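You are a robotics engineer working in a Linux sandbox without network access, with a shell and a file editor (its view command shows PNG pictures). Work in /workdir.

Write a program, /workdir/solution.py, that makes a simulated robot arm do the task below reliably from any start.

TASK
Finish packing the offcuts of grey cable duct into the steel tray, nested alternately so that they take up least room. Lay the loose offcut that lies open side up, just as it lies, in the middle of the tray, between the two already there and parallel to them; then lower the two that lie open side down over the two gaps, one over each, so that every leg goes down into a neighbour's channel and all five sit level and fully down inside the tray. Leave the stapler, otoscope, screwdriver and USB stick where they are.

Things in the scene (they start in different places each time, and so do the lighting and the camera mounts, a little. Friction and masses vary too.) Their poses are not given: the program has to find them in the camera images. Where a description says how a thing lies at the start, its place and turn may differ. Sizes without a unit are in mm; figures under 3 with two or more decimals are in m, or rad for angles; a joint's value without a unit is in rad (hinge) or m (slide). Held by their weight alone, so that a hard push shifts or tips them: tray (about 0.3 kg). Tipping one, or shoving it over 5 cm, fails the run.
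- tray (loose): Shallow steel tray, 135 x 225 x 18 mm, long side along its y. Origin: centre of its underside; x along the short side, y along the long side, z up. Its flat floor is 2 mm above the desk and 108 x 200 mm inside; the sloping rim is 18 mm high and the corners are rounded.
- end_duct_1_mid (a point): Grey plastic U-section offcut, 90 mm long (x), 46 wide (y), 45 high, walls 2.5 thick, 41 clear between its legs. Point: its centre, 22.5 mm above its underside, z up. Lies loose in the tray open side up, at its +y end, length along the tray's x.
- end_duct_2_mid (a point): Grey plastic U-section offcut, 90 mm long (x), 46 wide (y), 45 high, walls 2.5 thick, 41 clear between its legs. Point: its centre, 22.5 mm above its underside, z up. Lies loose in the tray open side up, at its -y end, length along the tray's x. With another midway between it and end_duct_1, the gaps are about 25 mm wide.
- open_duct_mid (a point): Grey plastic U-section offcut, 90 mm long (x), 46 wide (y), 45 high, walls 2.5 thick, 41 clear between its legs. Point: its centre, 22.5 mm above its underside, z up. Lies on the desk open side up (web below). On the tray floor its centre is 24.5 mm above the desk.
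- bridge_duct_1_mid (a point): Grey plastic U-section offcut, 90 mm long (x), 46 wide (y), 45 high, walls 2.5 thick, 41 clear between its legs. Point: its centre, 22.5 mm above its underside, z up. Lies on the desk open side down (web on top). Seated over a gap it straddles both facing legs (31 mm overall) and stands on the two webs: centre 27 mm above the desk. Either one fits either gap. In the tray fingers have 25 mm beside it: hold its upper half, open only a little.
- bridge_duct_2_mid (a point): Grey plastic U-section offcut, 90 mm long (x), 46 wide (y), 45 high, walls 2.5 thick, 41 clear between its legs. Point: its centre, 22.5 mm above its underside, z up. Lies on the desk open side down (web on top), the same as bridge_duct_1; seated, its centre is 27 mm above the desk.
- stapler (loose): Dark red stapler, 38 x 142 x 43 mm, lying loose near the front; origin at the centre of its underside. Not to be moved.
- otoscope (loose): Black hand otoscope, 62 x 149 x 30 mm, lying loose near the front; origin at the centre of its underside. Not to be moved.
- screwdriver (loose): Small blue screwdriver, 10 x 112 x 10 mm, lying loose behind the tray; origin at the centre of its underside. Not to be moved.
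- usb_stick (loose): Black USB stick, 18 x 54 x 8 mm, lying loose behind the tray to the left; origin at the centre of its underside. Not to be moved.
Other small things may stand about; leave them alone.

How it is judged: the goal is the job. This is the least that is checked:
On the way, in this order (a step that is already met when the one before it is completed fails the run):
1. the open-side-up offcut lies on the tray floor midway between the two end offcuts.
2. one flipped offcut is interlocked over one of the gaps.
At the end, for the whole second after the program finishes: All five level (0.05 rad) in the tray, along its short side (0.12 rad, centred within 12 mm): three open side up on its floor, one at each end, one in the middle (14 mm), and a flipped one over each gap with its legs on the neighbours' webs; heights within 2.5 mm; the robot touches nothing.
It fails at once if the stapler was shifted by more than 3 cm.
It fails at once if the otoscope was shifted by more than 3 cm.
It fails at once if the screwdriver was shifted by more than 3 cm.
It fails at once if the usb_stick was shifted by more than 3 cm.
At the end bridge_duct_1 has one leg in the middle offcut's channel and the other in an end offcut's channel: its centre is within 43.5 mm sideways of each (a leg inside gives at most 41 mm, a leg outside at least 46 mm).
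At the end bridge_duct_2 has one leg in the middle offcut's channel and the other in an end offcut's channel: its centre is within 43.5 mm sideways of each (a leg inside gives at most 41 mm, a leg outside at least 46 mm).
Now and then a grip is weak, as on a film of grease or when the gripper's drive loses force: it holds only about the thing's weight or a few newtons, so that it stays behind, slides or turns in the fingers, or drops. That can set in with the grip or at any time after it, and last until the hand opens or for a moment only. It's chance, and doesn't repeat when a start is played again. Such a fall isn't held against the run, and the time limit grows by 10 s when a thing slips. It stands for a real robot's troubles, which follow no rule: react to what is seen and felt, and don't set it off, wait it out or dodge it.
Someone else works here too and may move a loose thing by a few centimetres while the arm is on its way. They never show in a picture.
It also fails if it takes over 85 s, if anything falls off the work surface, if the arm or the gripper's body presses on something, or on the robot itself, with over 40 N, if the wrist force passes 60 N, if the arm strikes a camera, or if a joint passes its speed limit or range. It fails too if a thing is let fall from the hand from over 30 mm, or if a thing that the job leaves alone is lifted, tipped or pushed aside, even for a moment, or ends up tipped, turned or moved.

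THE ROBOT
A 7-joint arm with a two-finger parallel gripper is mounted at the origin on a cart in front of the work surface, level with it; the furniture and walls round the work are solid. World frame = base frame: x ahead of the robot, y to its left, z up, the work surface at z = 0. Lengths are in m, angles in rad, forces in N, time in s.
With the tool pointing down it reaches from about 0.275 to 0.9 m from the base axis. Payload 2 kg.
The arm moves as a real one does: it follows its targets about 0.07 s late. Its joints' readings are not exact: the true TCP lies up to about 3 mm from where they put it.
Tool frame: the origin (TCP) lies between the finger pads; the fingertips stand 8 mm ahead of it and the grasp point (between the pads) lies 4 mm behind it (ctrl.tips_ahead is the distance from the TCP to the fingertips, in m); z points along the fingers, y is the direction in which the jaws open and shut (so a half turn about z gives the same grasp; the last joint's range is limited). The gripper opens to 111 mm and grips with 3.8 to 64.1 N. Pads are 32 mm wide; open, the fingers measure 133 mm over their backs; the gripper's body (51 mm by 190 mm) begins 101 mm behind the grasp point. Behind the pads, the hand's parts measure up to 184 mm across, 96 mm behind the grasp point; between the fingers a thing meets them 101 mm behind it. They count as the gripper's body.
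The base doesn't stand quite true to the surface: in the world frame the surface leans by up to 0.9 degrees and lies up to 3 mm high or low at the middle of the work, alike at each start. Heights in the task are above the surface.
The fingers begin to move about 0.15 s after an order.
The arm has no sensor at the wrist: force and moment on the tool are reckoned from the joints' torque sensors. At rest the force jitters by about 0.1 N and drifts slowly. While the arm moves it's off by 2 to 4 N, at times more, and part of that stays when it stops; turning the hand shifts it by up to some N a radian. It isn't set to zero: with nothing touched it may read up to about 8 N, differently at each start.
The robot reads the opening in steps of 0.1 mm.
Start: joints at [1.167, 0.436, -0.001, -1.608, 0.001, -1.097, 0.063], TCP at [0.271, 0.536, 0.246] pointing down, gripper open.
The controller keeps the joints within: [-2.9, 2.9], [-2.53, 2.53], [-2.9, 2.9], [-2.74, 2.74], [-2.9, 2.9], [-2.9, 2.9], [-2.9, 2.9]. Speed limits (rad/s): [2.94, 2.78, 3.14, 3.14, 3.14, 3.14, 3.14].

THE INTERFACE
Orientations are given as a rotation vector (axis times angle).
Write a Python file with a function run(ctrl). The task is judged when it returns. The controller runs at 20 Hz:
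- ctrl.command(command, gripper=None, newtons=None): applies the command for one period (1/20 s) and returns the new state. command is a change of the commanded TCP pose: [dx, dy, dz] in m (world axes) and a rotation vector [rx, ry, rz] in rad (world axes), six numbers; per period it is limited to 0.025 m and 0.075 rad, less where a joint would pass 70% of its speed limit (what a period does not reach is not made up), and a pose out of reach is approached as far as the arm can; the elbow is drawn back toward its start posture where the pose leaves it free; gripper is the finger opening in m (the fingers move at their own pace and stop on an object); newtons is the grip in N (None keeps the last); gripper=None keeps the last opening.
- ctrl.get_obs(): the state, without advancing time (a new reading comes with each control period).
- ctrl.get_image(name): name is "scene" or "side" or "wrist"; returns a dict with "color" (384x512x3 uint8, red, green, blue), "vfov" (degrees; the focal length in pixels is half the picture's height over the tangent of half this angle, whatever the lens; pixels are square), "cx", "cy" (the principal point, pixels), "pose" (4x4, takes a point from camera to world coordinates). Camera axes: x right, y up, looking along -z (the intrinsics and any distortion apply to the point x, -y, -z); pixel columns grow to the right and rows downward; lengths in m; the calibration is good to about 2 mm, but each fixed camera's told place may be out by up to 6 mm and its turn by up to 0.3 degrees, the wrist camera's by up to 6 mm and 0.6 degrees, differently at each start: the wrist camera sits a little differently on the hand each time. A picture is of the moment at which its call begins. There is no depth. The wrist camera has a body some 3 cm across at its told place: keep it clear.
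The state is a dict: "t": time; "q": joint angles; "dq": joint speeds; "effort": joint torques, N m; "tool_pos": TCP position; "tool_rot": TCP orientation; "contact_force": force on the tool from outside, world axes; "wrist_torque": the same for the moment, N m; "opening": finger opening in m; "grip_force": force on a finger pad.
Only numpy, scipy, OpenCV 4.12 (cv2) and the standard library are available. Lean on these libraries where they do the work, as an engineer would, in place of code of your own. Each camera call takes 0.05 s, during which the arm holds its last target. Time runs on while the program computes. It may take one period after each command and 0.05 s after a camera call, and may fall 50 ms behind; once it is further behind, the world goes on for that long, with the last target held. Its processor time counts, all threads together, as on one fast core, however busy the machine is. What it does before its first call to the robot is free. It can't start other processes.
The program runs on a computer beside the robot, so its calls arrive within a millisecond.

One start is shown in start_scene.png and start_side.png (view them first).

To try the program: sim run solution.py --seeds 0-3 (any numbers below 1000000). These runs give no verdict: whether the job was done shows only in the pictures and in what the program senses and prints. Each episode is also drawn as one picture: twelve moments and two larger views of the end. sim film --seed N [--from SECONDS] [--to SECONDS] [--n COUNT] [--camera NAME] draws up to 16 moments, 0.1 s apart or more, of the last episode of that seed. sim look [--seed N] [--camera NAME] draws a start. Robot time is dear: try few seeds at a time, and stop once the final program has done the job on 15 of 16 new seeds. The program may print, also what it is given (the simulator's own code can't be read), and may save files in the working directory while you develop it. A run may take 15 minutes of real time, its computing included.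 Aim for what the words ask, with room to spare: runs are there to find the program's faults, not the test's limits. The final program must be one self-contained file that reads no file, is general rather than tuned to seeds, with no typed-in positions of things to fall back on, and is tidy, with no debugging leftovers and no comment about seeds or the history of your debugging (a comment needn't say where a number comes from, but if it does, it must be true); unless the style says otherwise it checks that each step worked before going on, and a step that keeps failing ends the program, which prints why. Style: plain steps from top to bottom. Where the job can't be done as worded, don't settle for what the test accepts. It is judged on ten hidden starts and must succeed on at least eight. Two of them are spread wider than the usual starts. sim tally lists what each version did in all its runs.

```bash
cd /workdir; ls -la; sim --help; nproc; python3 -V
```

View /workdir/start_scene.png

View /workdir/start_side.png

```text
total 628
drwxr-xr-x  3 agent agent   4096 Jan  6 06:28 .
drwxr-xr-x 23 root  root    4096 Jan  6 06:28 ..
drwxr-xr-x  2 agent agent   4096 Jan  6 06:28 pics
-rw-r--r--  1 agent agent 304499 Jan  1  1970 start_scene.png
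-rw-r--r--  1 agent agent 323064 Jan  1  1970 start_side.png
usage: sim [-h] {run,look,film,tally} ...

positional arguments:
  {run,look,film,tally}

options:
  -h, --help            show this help message and exit
4
Python 3.13.15
```

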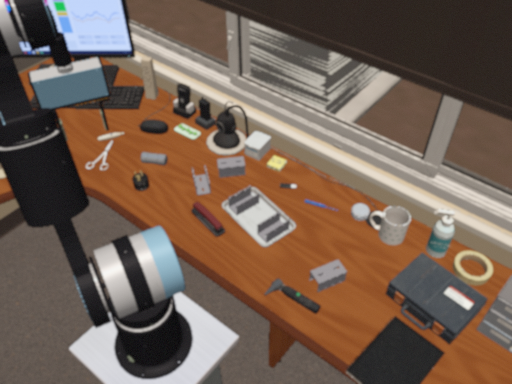

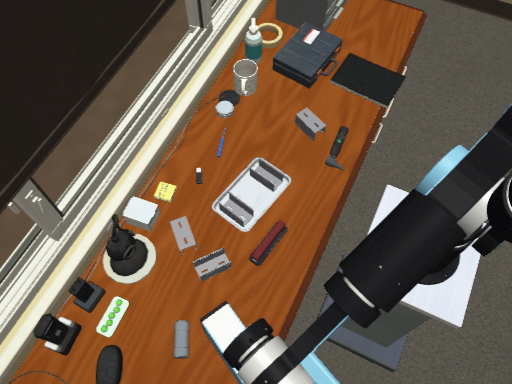

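```bash
cd /workdir; for c in run look film tally; do sim $c --help; done; ls pics; python3 -c "import matplotlib; print('mpl')"; python3 -c "import scipy, cv2, numpy; print(scipy.__version__, numpy.__version__)"
```

```bash
cd /workdir; for s in 1 2 3 4 5 6; do sim look --seed $s --camera side; done; sim look --seed 1 --camera wrist; ls pics
```

```text
usage: sim run [-h] [--seeds SEEDS] [--film] program

positional arguments:
  program

options:
  -h, --help     show this help message and exit
  --seeds SEEDS
  --film
usage: sim look [-h] [--seed SEED] [--camera CAMERA]

options:
  -h, --help       show this help message and exit
  --seed SEED
  --camera CAMERA
usage: sim film [-h] [--seed SEED] [--from START] [--to STOP] [--n N]
                [--camera CAMERA]

options:
  -h, --help       show this help message and exit
  --seed SEED
  --from START
  --to STOP
  --n N
  --camera CAMERA
usage: sim tally [-h] [program]

positional arguments:
  program

options:
  -h, --help  show this help message and exit
1.16.1 2.3.5
Traceback (most recent call last):
  File "<string>", line 1, in <module>
    import matplotlib; print('mpl')
    ^^^^^^^^^^^^^^^^^
ModuleNotFoundError: No module named 'matplotlib'
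```

```text
picture: /workdir/pics/look_1.png
picture: /workdir/pics/look_2.png
picture: /workdir/pics/look_3.png
picture: /workdir/pics/look_4.png
picture: /workdir/pics/look_5.png
picture: /workdir/pics/look_6.png
picture: /workdir/pics/look_7.png
look_1.png
look_2.png
look_3.png
look_4.png
look_5.png
look_6.png
look_7.png
```

```bash
cd /workdir; python3 -c "
import cv2,numpy as np
im=[cv2.imread(f'pics/look_{i}.png') for i in range(1,8)]
print([i.shape for i in im])
cv2.imwrite('m.png',np.vstack([np.hstack(im[:3]),np.hstack(im[3:6])]))"
```

View /workdir/m.png

View /workdir/pics/look_7.png

```text
[(384, 512, 3), (384, 512, 3), (384, 512, 3), (384, 512, 3), (384, 512, 3), (384, 512, 3), (384, 512, 3)]
```

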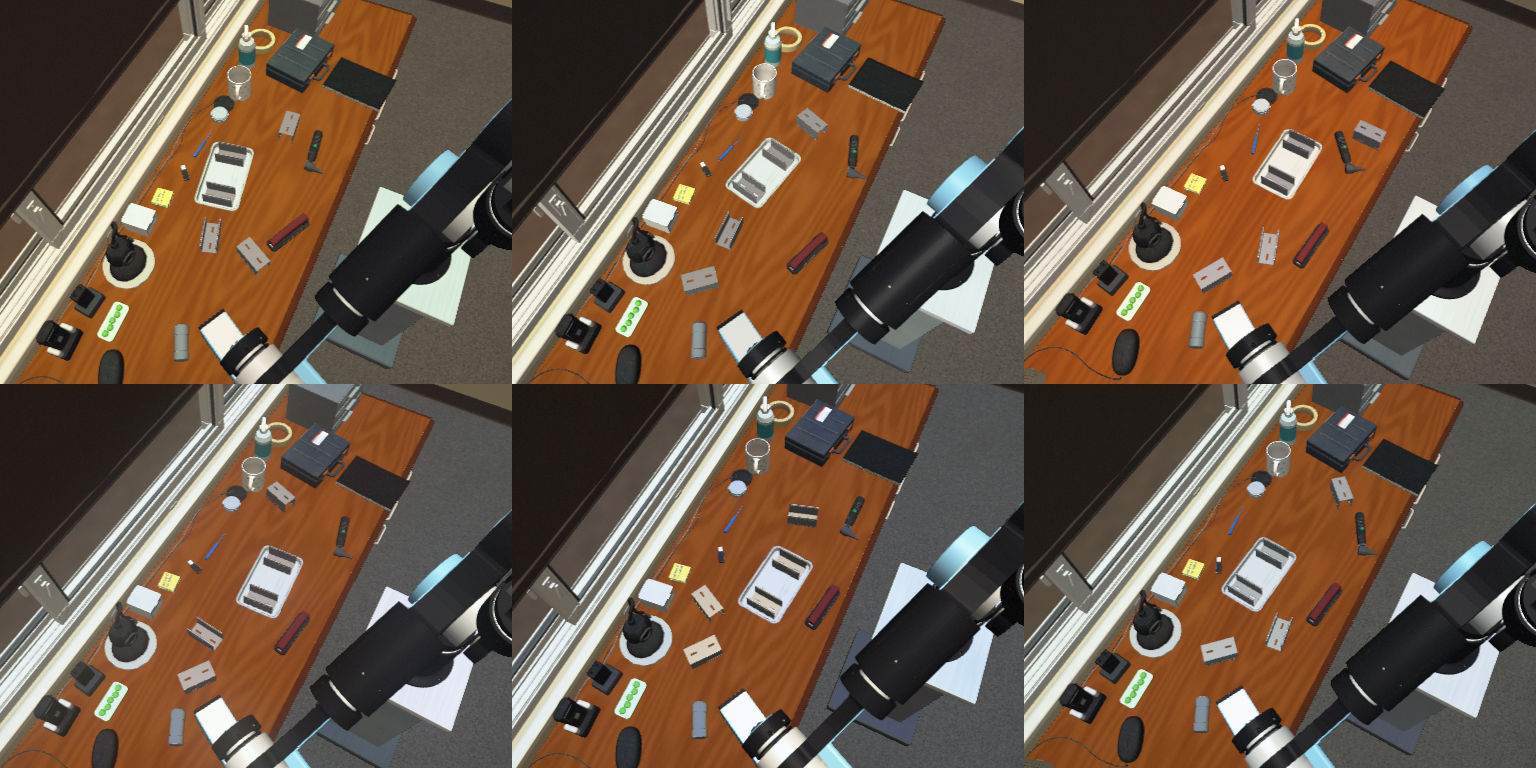

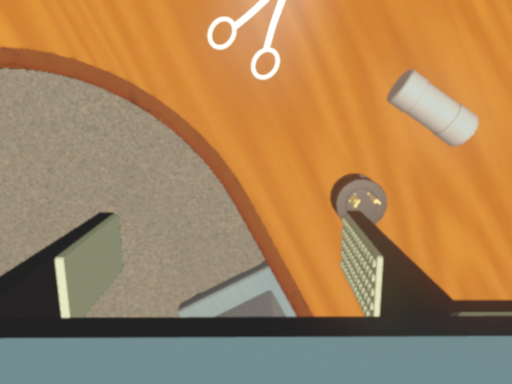

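```bash
cd /workdir; mkdir -p data; cat > ex1.py <<'E'
import numpy as np, pickle, cv2, time
from scipy.spatial.transform import Rotation as Rot
np.set_printoptions(precision=4,suppress=True)
def run(ctrl):
    o=ctrl.get_obs(); print(o); print([a for a in dir(ctrl) if not a.startswith('_')], ctrl.tips_ahead)
    rec=[]
    def snap(n):
        o=ctrl.get_obs(); im=ctrl.get_image(n); rec.append((n,im,o)); return im
    for n in ('scene','side','wrist'):
        im=snap(n); print(n,{k:v for k,v in im.items() if k!='color'})
    T=np.eye(4);T[:3,:3]=Rot.from_rotvec(o['tool_rot']).as_matrix();T[:3,3]=o['tool_pos']
    print(T,np.linalg.inv(T)@im['pose'])
    P=[np.array(o['tool_pos']),Rot.from_rotvec(o['tool_rot'])]
    def go(p,R):
        d=np.array(p)-P[0]; r=(R*P[1].inv()).as_rotvec()
        n=int(max(np.linalg.norm(d)/.012,np.linalg.norm(r)/.04,6))
        s=np.diff(.5-.5*np.cos(np.linspace(0,np.pi,n+1)))
        for k in s: ctrl.command(np.r_[d*k,r*k])
        P[:]=[np.array(p),R]
        for _ in range(6): o=ctrl.command(np.zeros(6))
        print(o['t'],o['tool_pos'],o['q'],o['contact_force'])
    R0=P[1]
    for p in ([.45,.3,.28],[.45,0,.28],[.45,-.25,.28]):
        go(p,R0); snap('wrist')
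    pickle.dump(rec,open(f'data/ex1_{int(time.time()*1000)}.pkl','wb'))
E
sim run ex1.py --seeds 1; ls data pics
```

```text
seed 1: ran (5.95 s)
  peaks (forces smoothed over 0.04 s; joint_speed as a share of its limit): {'wrist_N': 1.66, 'joint_speed': 0.29}
  printed:
    {'t': 0.0, 'q': array([ 1.1674,  0.437 , -0.0011, -1.6082,  0.0007, -1.0971,  0.063 ]), 'dq': array([-0.0008,  0.    ,  0.0012,  0.001 ,  0.0007,  0.0012,  0.0007]), 'effort': array([  1.4211, -39.3946,  -0.7011,  17.0553,  -0.7444,   0.6713,
            -0.2185]), 'tool_pos': array([0.2704, 0.5355, 0.2461]), 'tool_rot': array([ 2.6755,  1.646 , -0.0011]), 'contact_force': array([ 0.099 , -3.7093, -1.2836]), 'wrist_torque': array([-0.1682,  0.0652, -0.22  ]), 'grip_force': 0.0, 'opening': 0.11114199999999999}
    ['MotionError', 'command', 'get_image', 'get_obs', 'tips_ahead'] 0.008
    scene {'vfov': 42.250835304174466, 'cx': 256.0234197595468, 'cy': 197.13036728828592, 'pose': array([[ 0.6259,  0.5642, -0.5384, -0.3062],
           [-0.7799,  0.4551, -0.4298, -0.5974],
           [ 0.0026,  0.6889,  0.7248,  1.175 ],
           [ 0.    ,  0.    ,  0.    ,  1.    ]])}
    side {'vfov': 45.19617573203738, 'cx': 247.2074358646916, 'cy': 188.57616254785208, 'pose': array([[-0.9064,  0.3691, -0.2056,  0.2216],
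           [-0.4225, -0.7955,  0.4343,  0.624 ],
           [-0.0032,  0.4805,  0.877 ,  1.2262],
           [ 0.    ,  0.    ,  0.    ,  1.    ]])}
    wrist {'vfov': 50.72494694700201, 'cx': 259.07065179605206, 'cy': 189.69992176327852, 'pose': array([[ 0.8932,  0.4391,  0.0969,  0.3097],
           [-0.4496,  0.8732,  0.1883,  0.59  ],
           [-0.0019, -0.2118,  0.9773,  0.4349],
           [ 0.    ,  0.    ,  0.    ,  1.    ]])}
    [[ 0.4509  0.8926 -0.0004  0.2704]
     [ 0.8926 -0.4509 -0.0006  0.5355]
     [-0.0007 -0.0001 -1.      0.2461]
     [ 0.      0.      0.      1.    ]] [[ 0.0014  0.9775  0.211   0.0662]
     [ 1.     -0.0018  0.0015  0.0104]
     [ 0.0018  0.211  -0.9775 -0.1889]
     [ 0.      0.      0.      1.    ]]
    1.65 [0.4494 0.3015 0.2807] [ 0.74    0.3275 -0.104  -1.6918  0.0387 -1.1234 -0.4802] [ 0.7379 -3.1797 -0.1609]
    3.25 [0.4499 0.0018 0.28  ] [ 0.2992  0.1991 -0.244  -1.8763  0.0555 -1.0736 -1.0728] [ 0.2378 -2.7808 -1.3315]
    4.6 [ 0.4514 -0.2479  0.2809] [-0.2253  0.3186 -0.2609 -1.7235  0.0914 -1.11   -1.6217] [-0.1516 -3.3436 -2.0548]
seed 1 drawn, picture: /workdir/pics/film_1_1.png
1 run
data:
ex1_1799216989569.pkl

pics:
film_1_1.png
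look_1.png
look_2.png
look_3.png
look_4.png
look_5.png
look_6.png
look_7.png
```

```bash
cd /workdir; python3 -c "
import cv2,numpy as np,pickle,glob
r=pickle.load(open(glob.glob('data/ex1*')[0],'rb'))
im=[cv2.resize(x[1]['color'][...,::-1],None,fx=1.6,fy=1.6,interpolation=cv2.INTER_CUBIC) for x in r]
cv2.imwrite('m.png',np.vstack([np.hstack([im[0],im[3]]),np.hstack(im[4:6])]))"
```

View /workdir/m.png

View /workdir/pics/film_1_1.png

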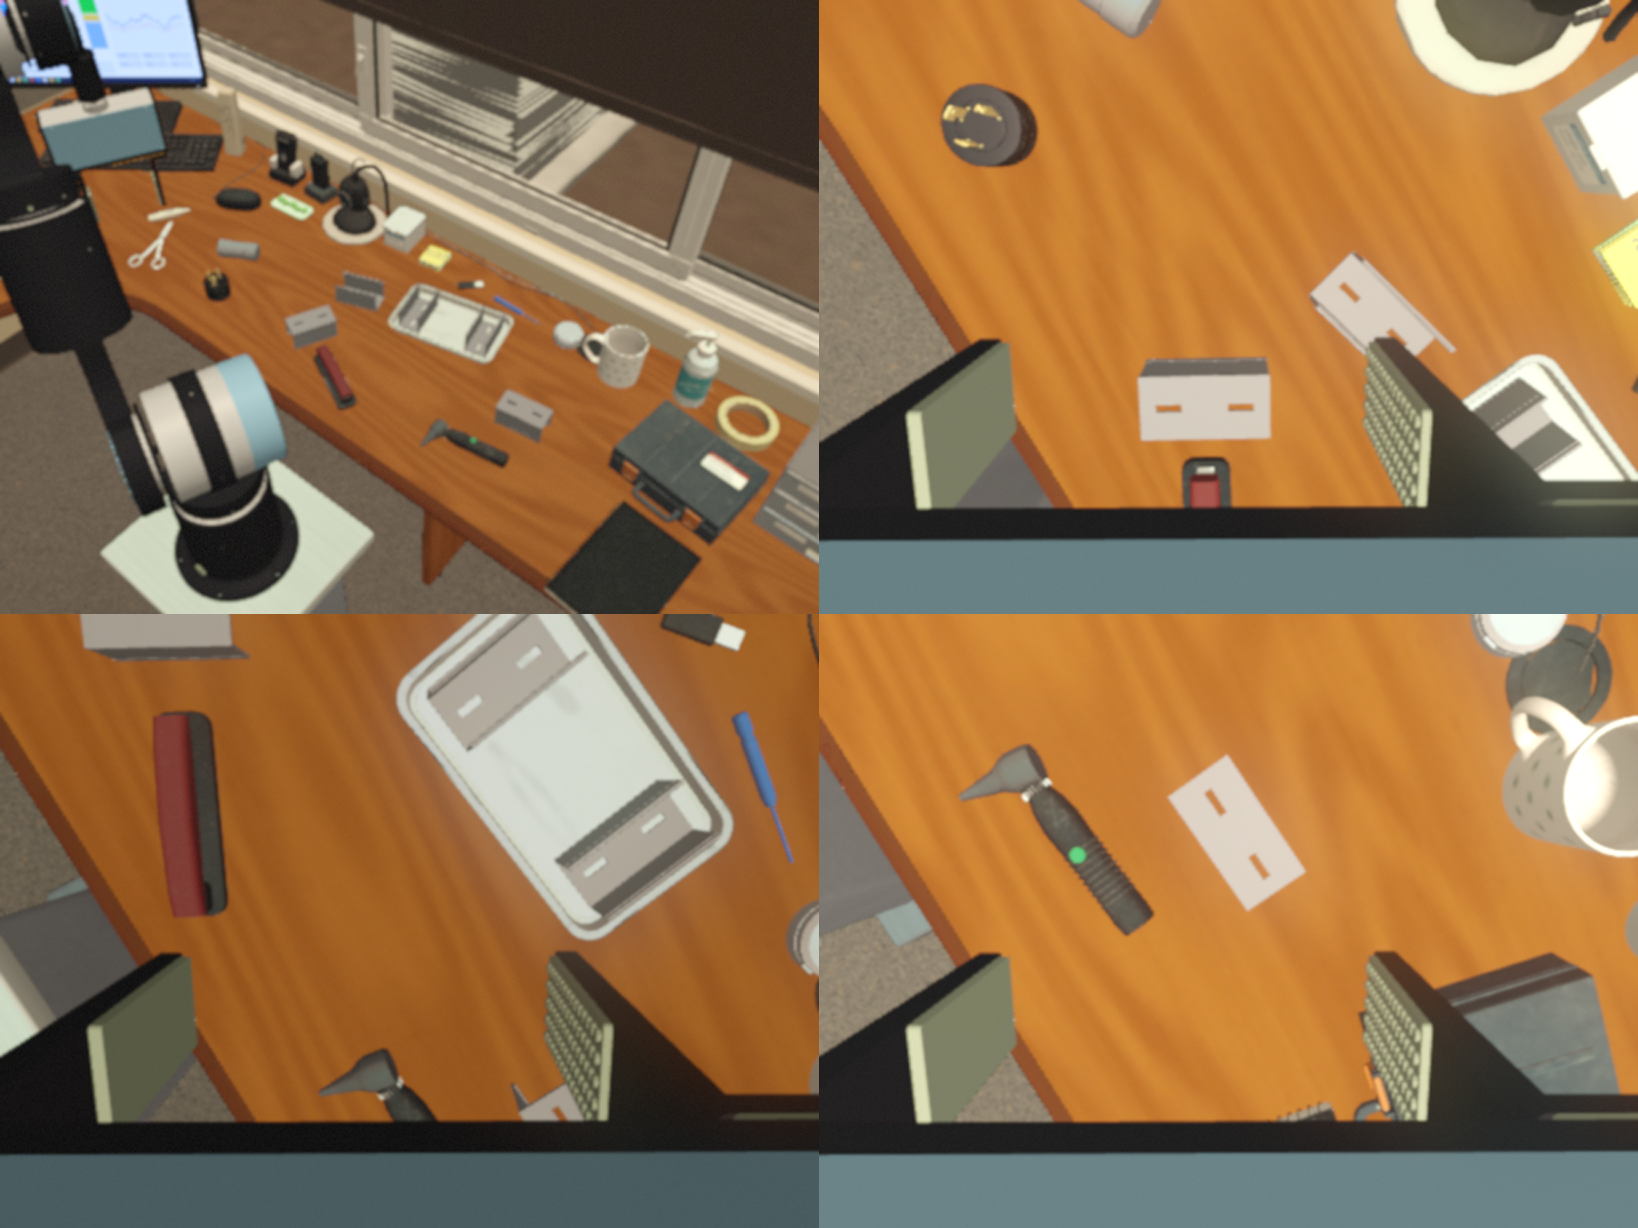

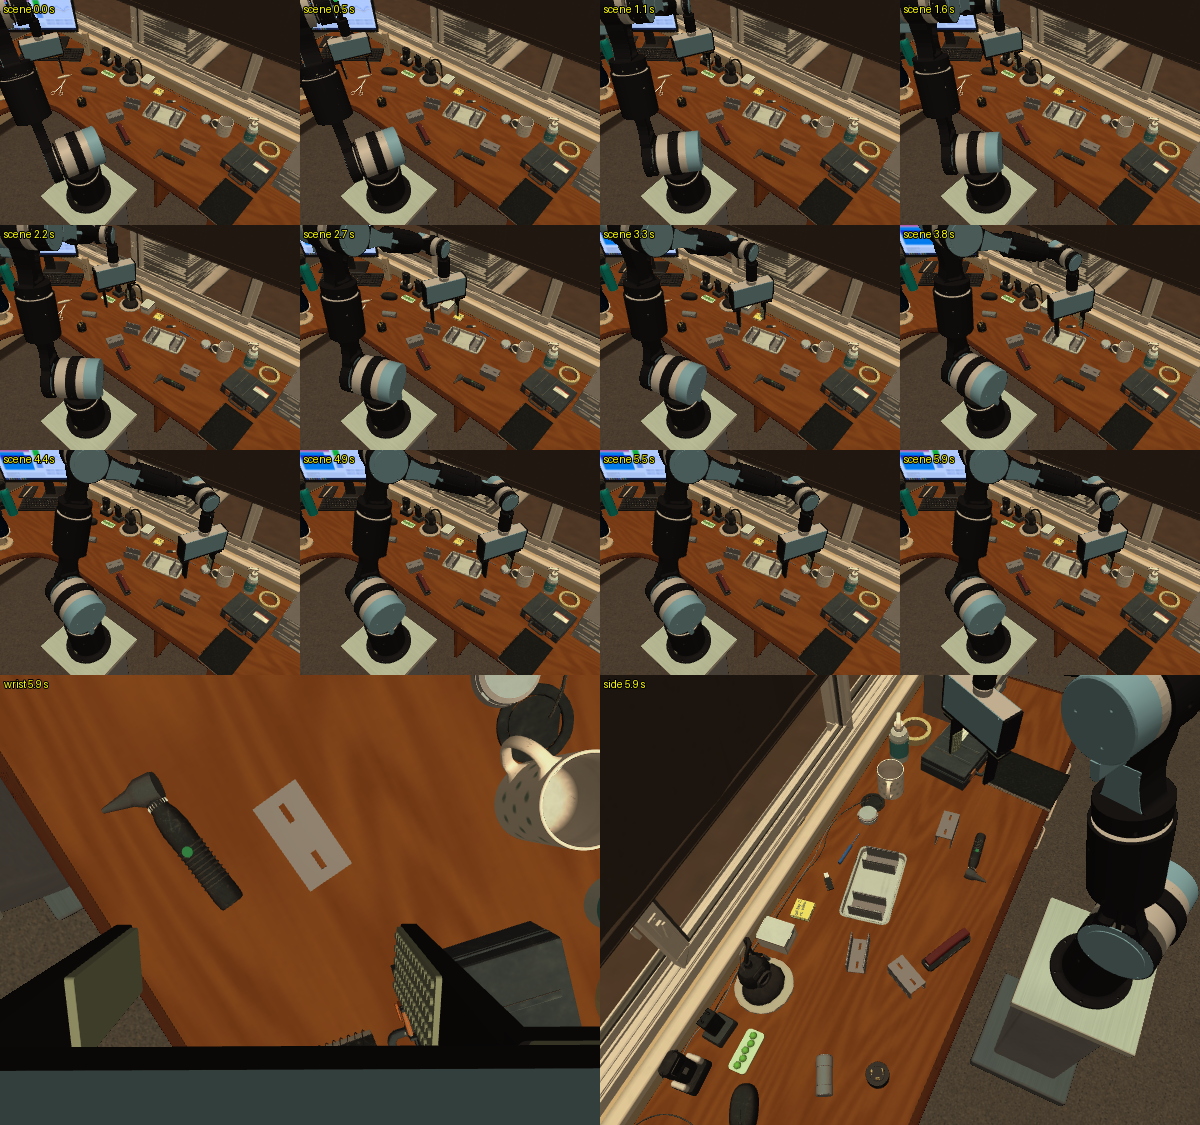

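```bash
cd /workdir; cat > ex2.py <<'E'
import numpy as np, pickle, cv2, time
from scipy.spatial.transform import Rotation as Rot
np.set_printoptions(precision=4,suppress=True)
def run(ctrl):
    o=ctrl.get_obs()
    rec=[]
    def snap(n):
        o=ctrl.get_obs(); im=ctrl.get_image(n); rec.append((n,im,o)); return im
    for n in ('scene','side','wrist'):
        im=snap(n); print(n,im['vfov'],im['cx'],im['cy'])
    T=np.eye(4);T[:3,:3]=Rot.from_rotvec(o['tool_rot']).as_matrix();T[:3,3]=o['tool_pos']
    print((np.linalg.inv(T)@im['pose'])[:3])
    P=[np.array(o['tool_pos']),Rot.from_rotvec(o['tool_rot'])]
    def go(p,yaw,g=None):
        R=Rot.from_euler('z',yaw)*Rot.from_euler('x',np.pi)
        d=np.array(p)-P[0]; r=(R*P[1].inv()).as_rotvec()
        n=int(max(np.linalg.norm(d)/.012,np.linalg.norm(r)/.04,6))
        s=np.diff(.5-.5*np.cos(np.linspace(0,np.pi,n+1)))
        for k in s: ctrl.command(np.r_[d*k,r*k],gripper=g)
        P[:]=[np.array(p),R]
        L=[]
        for _ in range(10): o=ctrl.command(np.zeros(6)); L.append(np.linalg.norm(o['tool_pos']-p)*1e3)
        print(o['t'],np.round(L,1),(o['tool_pos']-p)*1e3,(Rot.from_rotvec(o['tool_rot'])*R.inv()).as_rotvec(),o['q'][6],o['contact_force'],o['opening'])
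    for p in ([.47,.25,.33],[.47,-.22,.33],[.5,0,.33]):
        go(p,0); snap('wrist')
    go([.53,0,.2],0); snap('wrist')
    go([.53,0,.2],1.3); snap('wrist')
    go([.53,0,.2],-1.3); snap('wrist')
    go([.53,0,.12],0,.07); snap('wrist')
    go([.55,0.03,.09],0,.046); snap('wrist')
    go([.5,0.22,.15],0,.02); snap('wrist')
    pickle.dump(rec,open(f'data/ex2_{int(time.time()*1000)}.pkl','wb'))
E
sim run ex2.py --seeds 2-5; ls data
python3 -c "
import cv2,numpy as np,pickle,glob
rows=[]
for f in sorted(glob.glob('data/ex2*')):
    r=pickle.load(open(f,'rb'))
    rows.append(np.hstack([r[i][1]['color'][...,::-1] for i in (3,4,6,10)]))
cv2.imwrite('m.png',np.vstack(rows))"
```

View /workdir/m.png

```text
seed 2: ran (18.8 s)
  peaks (forces smoothed over 0.04 s; joint_speed as a share of its limit): {'wrist_N': 2.55, 'joint_speed': 0.37}; upsets: ['open_duct was moved 19 mm at 15.5 s']
  printed:
    scene 42.250835304174466 256.0234197595468 197.13036728828592
    side 45.19617573203738 247.2074358646916 188.57616254785208
    wrist 50.72494694700201 259.07065179605206 189.69992176327852
    [[ 0.0014  0.9775  0.211   0.0661]
     [ 1.     -0.0018  0.0015  0.0105]
     [ 0.0018  0.211  -0.9775 -0.1889]]
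    2.1 [2.8 1.8 0.4 1.2 1.8 1.8 1.5 1.1 0.8 0.7] [-0.3907  0.3413  0.4476] [-0.0003  0.0001  0.0007] 0.4863341901535798 [-1.9334 -2.8301 -5.22  ] 0.11114199999999999
    4.6 [2.2 1.3 0.5 1.1 1.6 1.7 1.5 1.3 1.  0.8] [0.1185 0.575  0.5681] [ 0.0002 -0.0004  0.0011] -0.4456588376509059 [-0.3512 -2.0605 -3.059 ] 0.11114199999999999
    6.05 [3.1 2.6 1.3 1.  1.7 1.9 1.7 1.4 1.  0.8] [ 0.2787 -0.6232  0.4254] [-0.0001 -0.0009 -0.0013] 0.04980155976363468 [-2.4393 -2.0178 -3.5146] 0.11114199999999999
    7.15 [4.6 4.9 3.2 0.9 1.7 2.8 3.1 3.  2.9 2.6] [0.8    0.4729 2.4758] [ 0.001  -0.0047 -0.    ] 0.031917471421927954 [-1.7518 -1.9044 -4.4311] 0.11114199999999999
    9.3 [0.4 0.6 0.7 0.7 0.8 0.9 0.9 0.8 0.7 0.6] [0.1791 0.1783 0.5316] [ 0.0006 -0.0008  0.0005] -1.1864228892867335 [ 0.5353 -1.772  -5.0493] 0.11114199999999999
    13.05 [0.7 0.5 0.4 0.5 0.6 0.6 0.6 0.6 0.5 0.4] [ 0.0892 -0.0477  0.4339] [-0.0006 -0.0001 -0.0003] 1.2237648079074992 [-3.101  -1.3567 -4.5766] 0.11114199999999999
    15.2 [1.2 0.9 0.7 0.7 0.6 0.5 0.5 0.5 0.5 0.5] [0.1813 0.1701 0.4318] [-0.0002 -0.0012  0.0006] 0.08991130582350708 [-1.7597 -1.6629 -4.3921] 0.07002799999999999
    16.05 [2.2 5.7 5.3 3.2 1.  1.1 1.9 2.1 2.3 2.4] [ 0.7498 -1.0341  2.0298] [ 0.0001 -0.0039 -0.0019] 0.13553028004337161 [-2.6701 -0.9754 -4.1907] 0.045994
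    17.45 [3.6 3.5 2.2 0.8 1.3 2.  2.3 2.3 2.1 1.8] [ 0.719  -1.5909  0.3791] [-0.0005 -0.0008 -0.0027] 0.4860346840261126 [-1.9488 -2.0805 -5.5301] 0.020007999999999998
seed 3: ran (18.87 s, 0.07 s of it while the program computed)
  peaks (forces smoothed over 0.04 s; joint_speed as a share of its limit): {'wrist_N': 2.54, 'joint_speed': 0.37}; upsets: ['open_duct was moved 25 mm at 6.7 s']
  printed:
    scene 42.250835304174466 256.0234197595468 197.13036728828592
    side 45.19617573203738 247.2074358646916 188.57616254785208
    wrist 50.72494694700201 259.07065179605206 189.69992176327852
    [[ 0.0014  0.9775  0.211   0.0662]
     [ 1.     -0.0018  0.0015  0.0104]
     [ 0.0018  0.211  -0.9775 -0.1889]]
    2.1 [2.7 1.8 0.4 1.2 1.8 1.8 1.5 1.1 0.8 0.7] [-0.3901  0.3428  0.4474] [-0.0003  0.0001  0.0007] 0.48633492229181674 [ 1.4726 -2.407  -0.3753] 0.11114199999999999
    4.6 [2.2 1.3 0.5 1.1 1.6 1.7 1.5 1.3 1.  0.8] [0.1138 0.5765 0.5686] [ 0.0002 -0.0004  0.0011] -0.44566296234072456 [ 0.9555 -1.6217  0.9271] 0.11114199999999999
    6.05 [3.1 2.6 1.3 1.  1.7 1.9 1.7 1.4 1.  0.8] [ 0.2738 -0.6163  0.423 ] [-0.0001 -0.0009 -0.0013] 0.04980012624866247 [ 2.9991 -1.0306  0.3483] 0.11114199999999999
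    7.15 [4.6 4.9 3.2 0.9 1.7 2.8 3.1 3.  2.9 2.6] [0.7982 0.4818 2.4761] [ 0.001  -0.0047 -0.    ] 0.031914292052299655 [ 1.0881 -1.6124  0.0601] 0.11114199999999999
    9.3 [0.4 0.6 0.7 0.7 0.8 0.9 0.9 0.8 0.7 0.6] [0.1762 0.1769 0.5298] [ 0.0006 -0.0008  0.0005] -1.186437421631863 [ 0.8032  1.1991 -0.2887] 0.11114199999999999
    13.05 [0.7 0.5 0.4 0.5 0.6 0.6 0.6 0.6 0.5 0.5] [ 0.0921 -0.0522  0.4387] [-0.0006 -0.0001 -0.0003] 1.2237598862746515 [ 0.1097 -2.2102 -0.4827] 0.11114199999999999
    15.2 [1.2 0.9 0.7 0.7 0.6 0.5 0.5 0.5 0.5 0.5] [0.178  0.1756 0.4316] [-0.0002 -0.0012  0.0006] 0.08991835415960969 [ 0.4398 -1.4703 -0.2029] 0.07002799999999999
    16.05 [2.2 5.7 5.3 3.2 1.1 1.1 1.9 2.1 2.4 2.4] [ 0.7475 -1.0349  2.0289] [ 0.0001 -0.0039 -0.0019] 0.1355369057258389 [ 2.8257 -1.75    0.7462] 0.045994
    17.45 [3.6 3.5 2.2 0.8 1.3 2.  2.3 2.3 2.1 1.8] [ 0.7179 -1.5909  0.3777] [-0.0005 -0.0008 -0.0027] 0.48604169285310445 [ 2.3095 -0.1247  0.7299] 0.020007999999999998
seed 4: ran (18.8 s)
  peaks (forces smoothed over 0.04 s; joint_speed as a share of its limit): {'wrist_N': 2.55, 'joint_speed': 0.37}
  printed:
    scene 42.250835304174466 256.0234197595468 197.13036728828592
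    side 45.19617573203738 247.2074358646916 188.57616254785208
    wrist 50.72494694700201 259.07065179605206 189.69992176327852
    [[ 0.0014  0.9775  0.211   0.0662]
     [ 1.     -0.0018  0.0015  0.0105]
     [ 0.0018  0.211  -0.9775 -0.1889]]
    2.1 [2.7 1.8 0.4 1.2 1.8 1.8 1.5 1.1 0.8 0.7] [-0.3909  0.3459  0.4489] [-0.0003  0.0001  0.0007] 0.4863467287860526 [-4.6125  2.7218 -1.4385] 0.11114199999999999
    4.6 [2.2 1.3 0.5 1.1 1.6 1.7 1.5 1.3 1.  0.8] [0.1188 0.5765 0.5682] [ 0.0002 -0.0004  0.0011] -0.4456563166576582 [-3.8991  3.0791 -1.0669] 0.11114199999999999
    6.05 [3.1 2.6 1.3 1.  1.7 1.9 1.7 1.4 1.  0.8] [ 0.2752 -0.6177  0.4241] [-0.0001 -0.0009 -0.0013] 0.04980987595811297 [-4.1582  4.2477 -1.6882] 0.11114199999999999
    7.15 [4.6 4.9 3.2 0.9 1.7 2.8 3.1 3.  2.9 2.6] [0.7957 0.4776 2.4765] [ 0.001  -0.0047 -0.    ] 0.03192685455774107 [-2.9158  2.3706 -1.1996] 0.11114199999999999
    9.3 [0.4 0.6 0.7 0.7 0.8 0.9 0.9 0.8 0.7 0.6] [0.1765 0.1722 0.5308] [ 0.0006 -0.0008  0.0005] -1.1864172567313513 [-3.2364 -2.0222 -1.0378] 0.11114199999999999
    13.05 [0.7 0.5 0.4 0.5 0.6 0.6 0.6 0.6 0.5 0.4] [ 0.0852 -0.0508  0.4341] [-0.0006 -0.0001 -0.0003] 1.2237700431913234 [ 0.4213  6.148  -0.8135] 0.11114199999999999
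    15.2 [1.2 0.9 0.7 0.7 0.6 0.5 0.5 0.5 0.5 0.5] [0.1815 0.1689 0.432 ] [-0.0002 -0.0012  0.0006] 0.089915870975724 [-3.6318  3.0294 -0.3432] 0.07002799999999999
    16.05 [2.2 5.7 5.3 3.2 1.1 1.1 1.9 2.1 2.3 2.4] [ 0.7513 -1.0282  2.0301] [ 0.0001 -0.0039 -0.0019] 0.13553722170168403 [-4.4918  3.6092 -0.5601] 0.045994
    17.45 [3.6 3.5 2.2 0.8 1.3 2.  2.3 2.3 2.1 1.8] [ 0.7187 -1.5912  0.3784] [-0.0005 -0.0008 -0.0027] 0.48604579623716226 [-4.725   3.3519 -0.7906] 0.020007999999999998
seed 5: ran (18.8 s)
  peaks (forces smoothed over 0.04 s; joint_speed as a share of its limit): {'wrist_N': 2.53, 'joint_speed': 0.37}
  printed:
    scene 42.250835304174466 256.0234197595468 197.13036728828592
    side 45.19617573203738 247.2074358646916 188.57616254785208
    wrist 50.72494694700201 259.07065179605206 189.69992176327852
    [[ 0.0014  0.9775  0.211   0.0662]
     [ 1.     -0.0018  0.0015  0.0104]
     [ 0.0018  0.211  -0.9775 -0.1889]]
    2.1 [2.7 1.8 0.4 1.2 1.8 1.8 1.5 1.1 0.8 0.7] [-0.3857  0.3506  0.4537] [-0.0003  0.0001  0.0007] 0.48635477386403886 [ 3.1972 -4.9676 -1.1111] 0.11114199999999999
    4.6 [2.2 1.3 0.5 1.1 1.6 1.7 1.5 1.3 1.  0.8] [0.1225 0.582  0.5726] [ 0.0002 -0.0005  0.0011] -0.44563788797404086 [ 3.6931 -5.3142  0.1047] 0.11114199999999999
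    6.05 [3.1 2.6 1.3 1.  1.7 1.9 1.7 1.3 1.  0.8] [ 0.2781 -0.6118  0.4261] [-0.0001 -0.0009 -0.0013] 0.0498120058136135 [ 4.9303 -5.378  -1.0205] 0.11114199999999999
    7.15 [4.6 4.9 3.2 0.9 1.7 2.8 3.1 3.  2.9 2.6] [0.7966 0.4815 2.4763] [ 0.001  -0.0047 -0.    ] 0.0319304091173718 [ 3.8368 -5.059  -1.4197] 0.11114199999999999
    9.3 [0.4 0.6 0.7 0.7 0.8 0.9 0.9 0.8 0.7 0.6] [0.1788 0.1813 0.5315] [ 0.0006 -0.0008  0.0005] -1.1864248779420936 [ 0.4965 -4.0233  0.1074] 0.11114199999999999
    13.05 [0.7 0.5 0.4 0.5 0.6 0.6 0.6 0.6 0.5 0.4] [ 0.0915 -0.0457  0.4343] [-0.0006 -0.0001 -0.0003] 1.223789660181342 [ 3.772  -8.2019 -0.8008] 0.11114199999999999
    15.2 [1.2 0.9 0.7 0.7 0.6 0.5 0.5 0.5 0.5 0.5] [0.1808 0.1804 0.4363] [-0.0002 -0.0012  0.0006] 0.08992848495012828 [ 2.7046 -4.531   0.0774] 0.07002799999999999
    16.05 [2.2 5.7 5.3 3.2 1.1 1.1 1.9 2.1 2.4 2.4] [ 0.7532 -1.026   2.0287] [ 0.0001 -0.004  -0.0019] 0.1355522787734425 [ 3.1952 -3.8693 -0.9716] 0.045994
    17.45 [3.6 3.5 2.2 0.8 1.3 2.  2.3 2.3 2.1 1.8] [ 0.7195 -1.5863  0.3771] [-0.0005 -0.0008 -0.0027] 0.4860589314794814 [ 3.5244 -3.9844 -0.7264] 0.020007999999999998
seed 2 drawn, picture: /workdir/pics/film_5_2.png
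seed 3 drawn, picture: /workdir/pics/film_5_3.png
seed 4 drawn, picture: /workdir/pics/film_5_4.png
seed 5 drawn, picture: /workdir/pics/film_5_5.png
4 run
ex1_1799216989569.pkl
ex2_1799217116146.pkl
ex2_1799217116386.pkl
ex2_1799217116774.pkl
ex2_1799217117297.pkl
```

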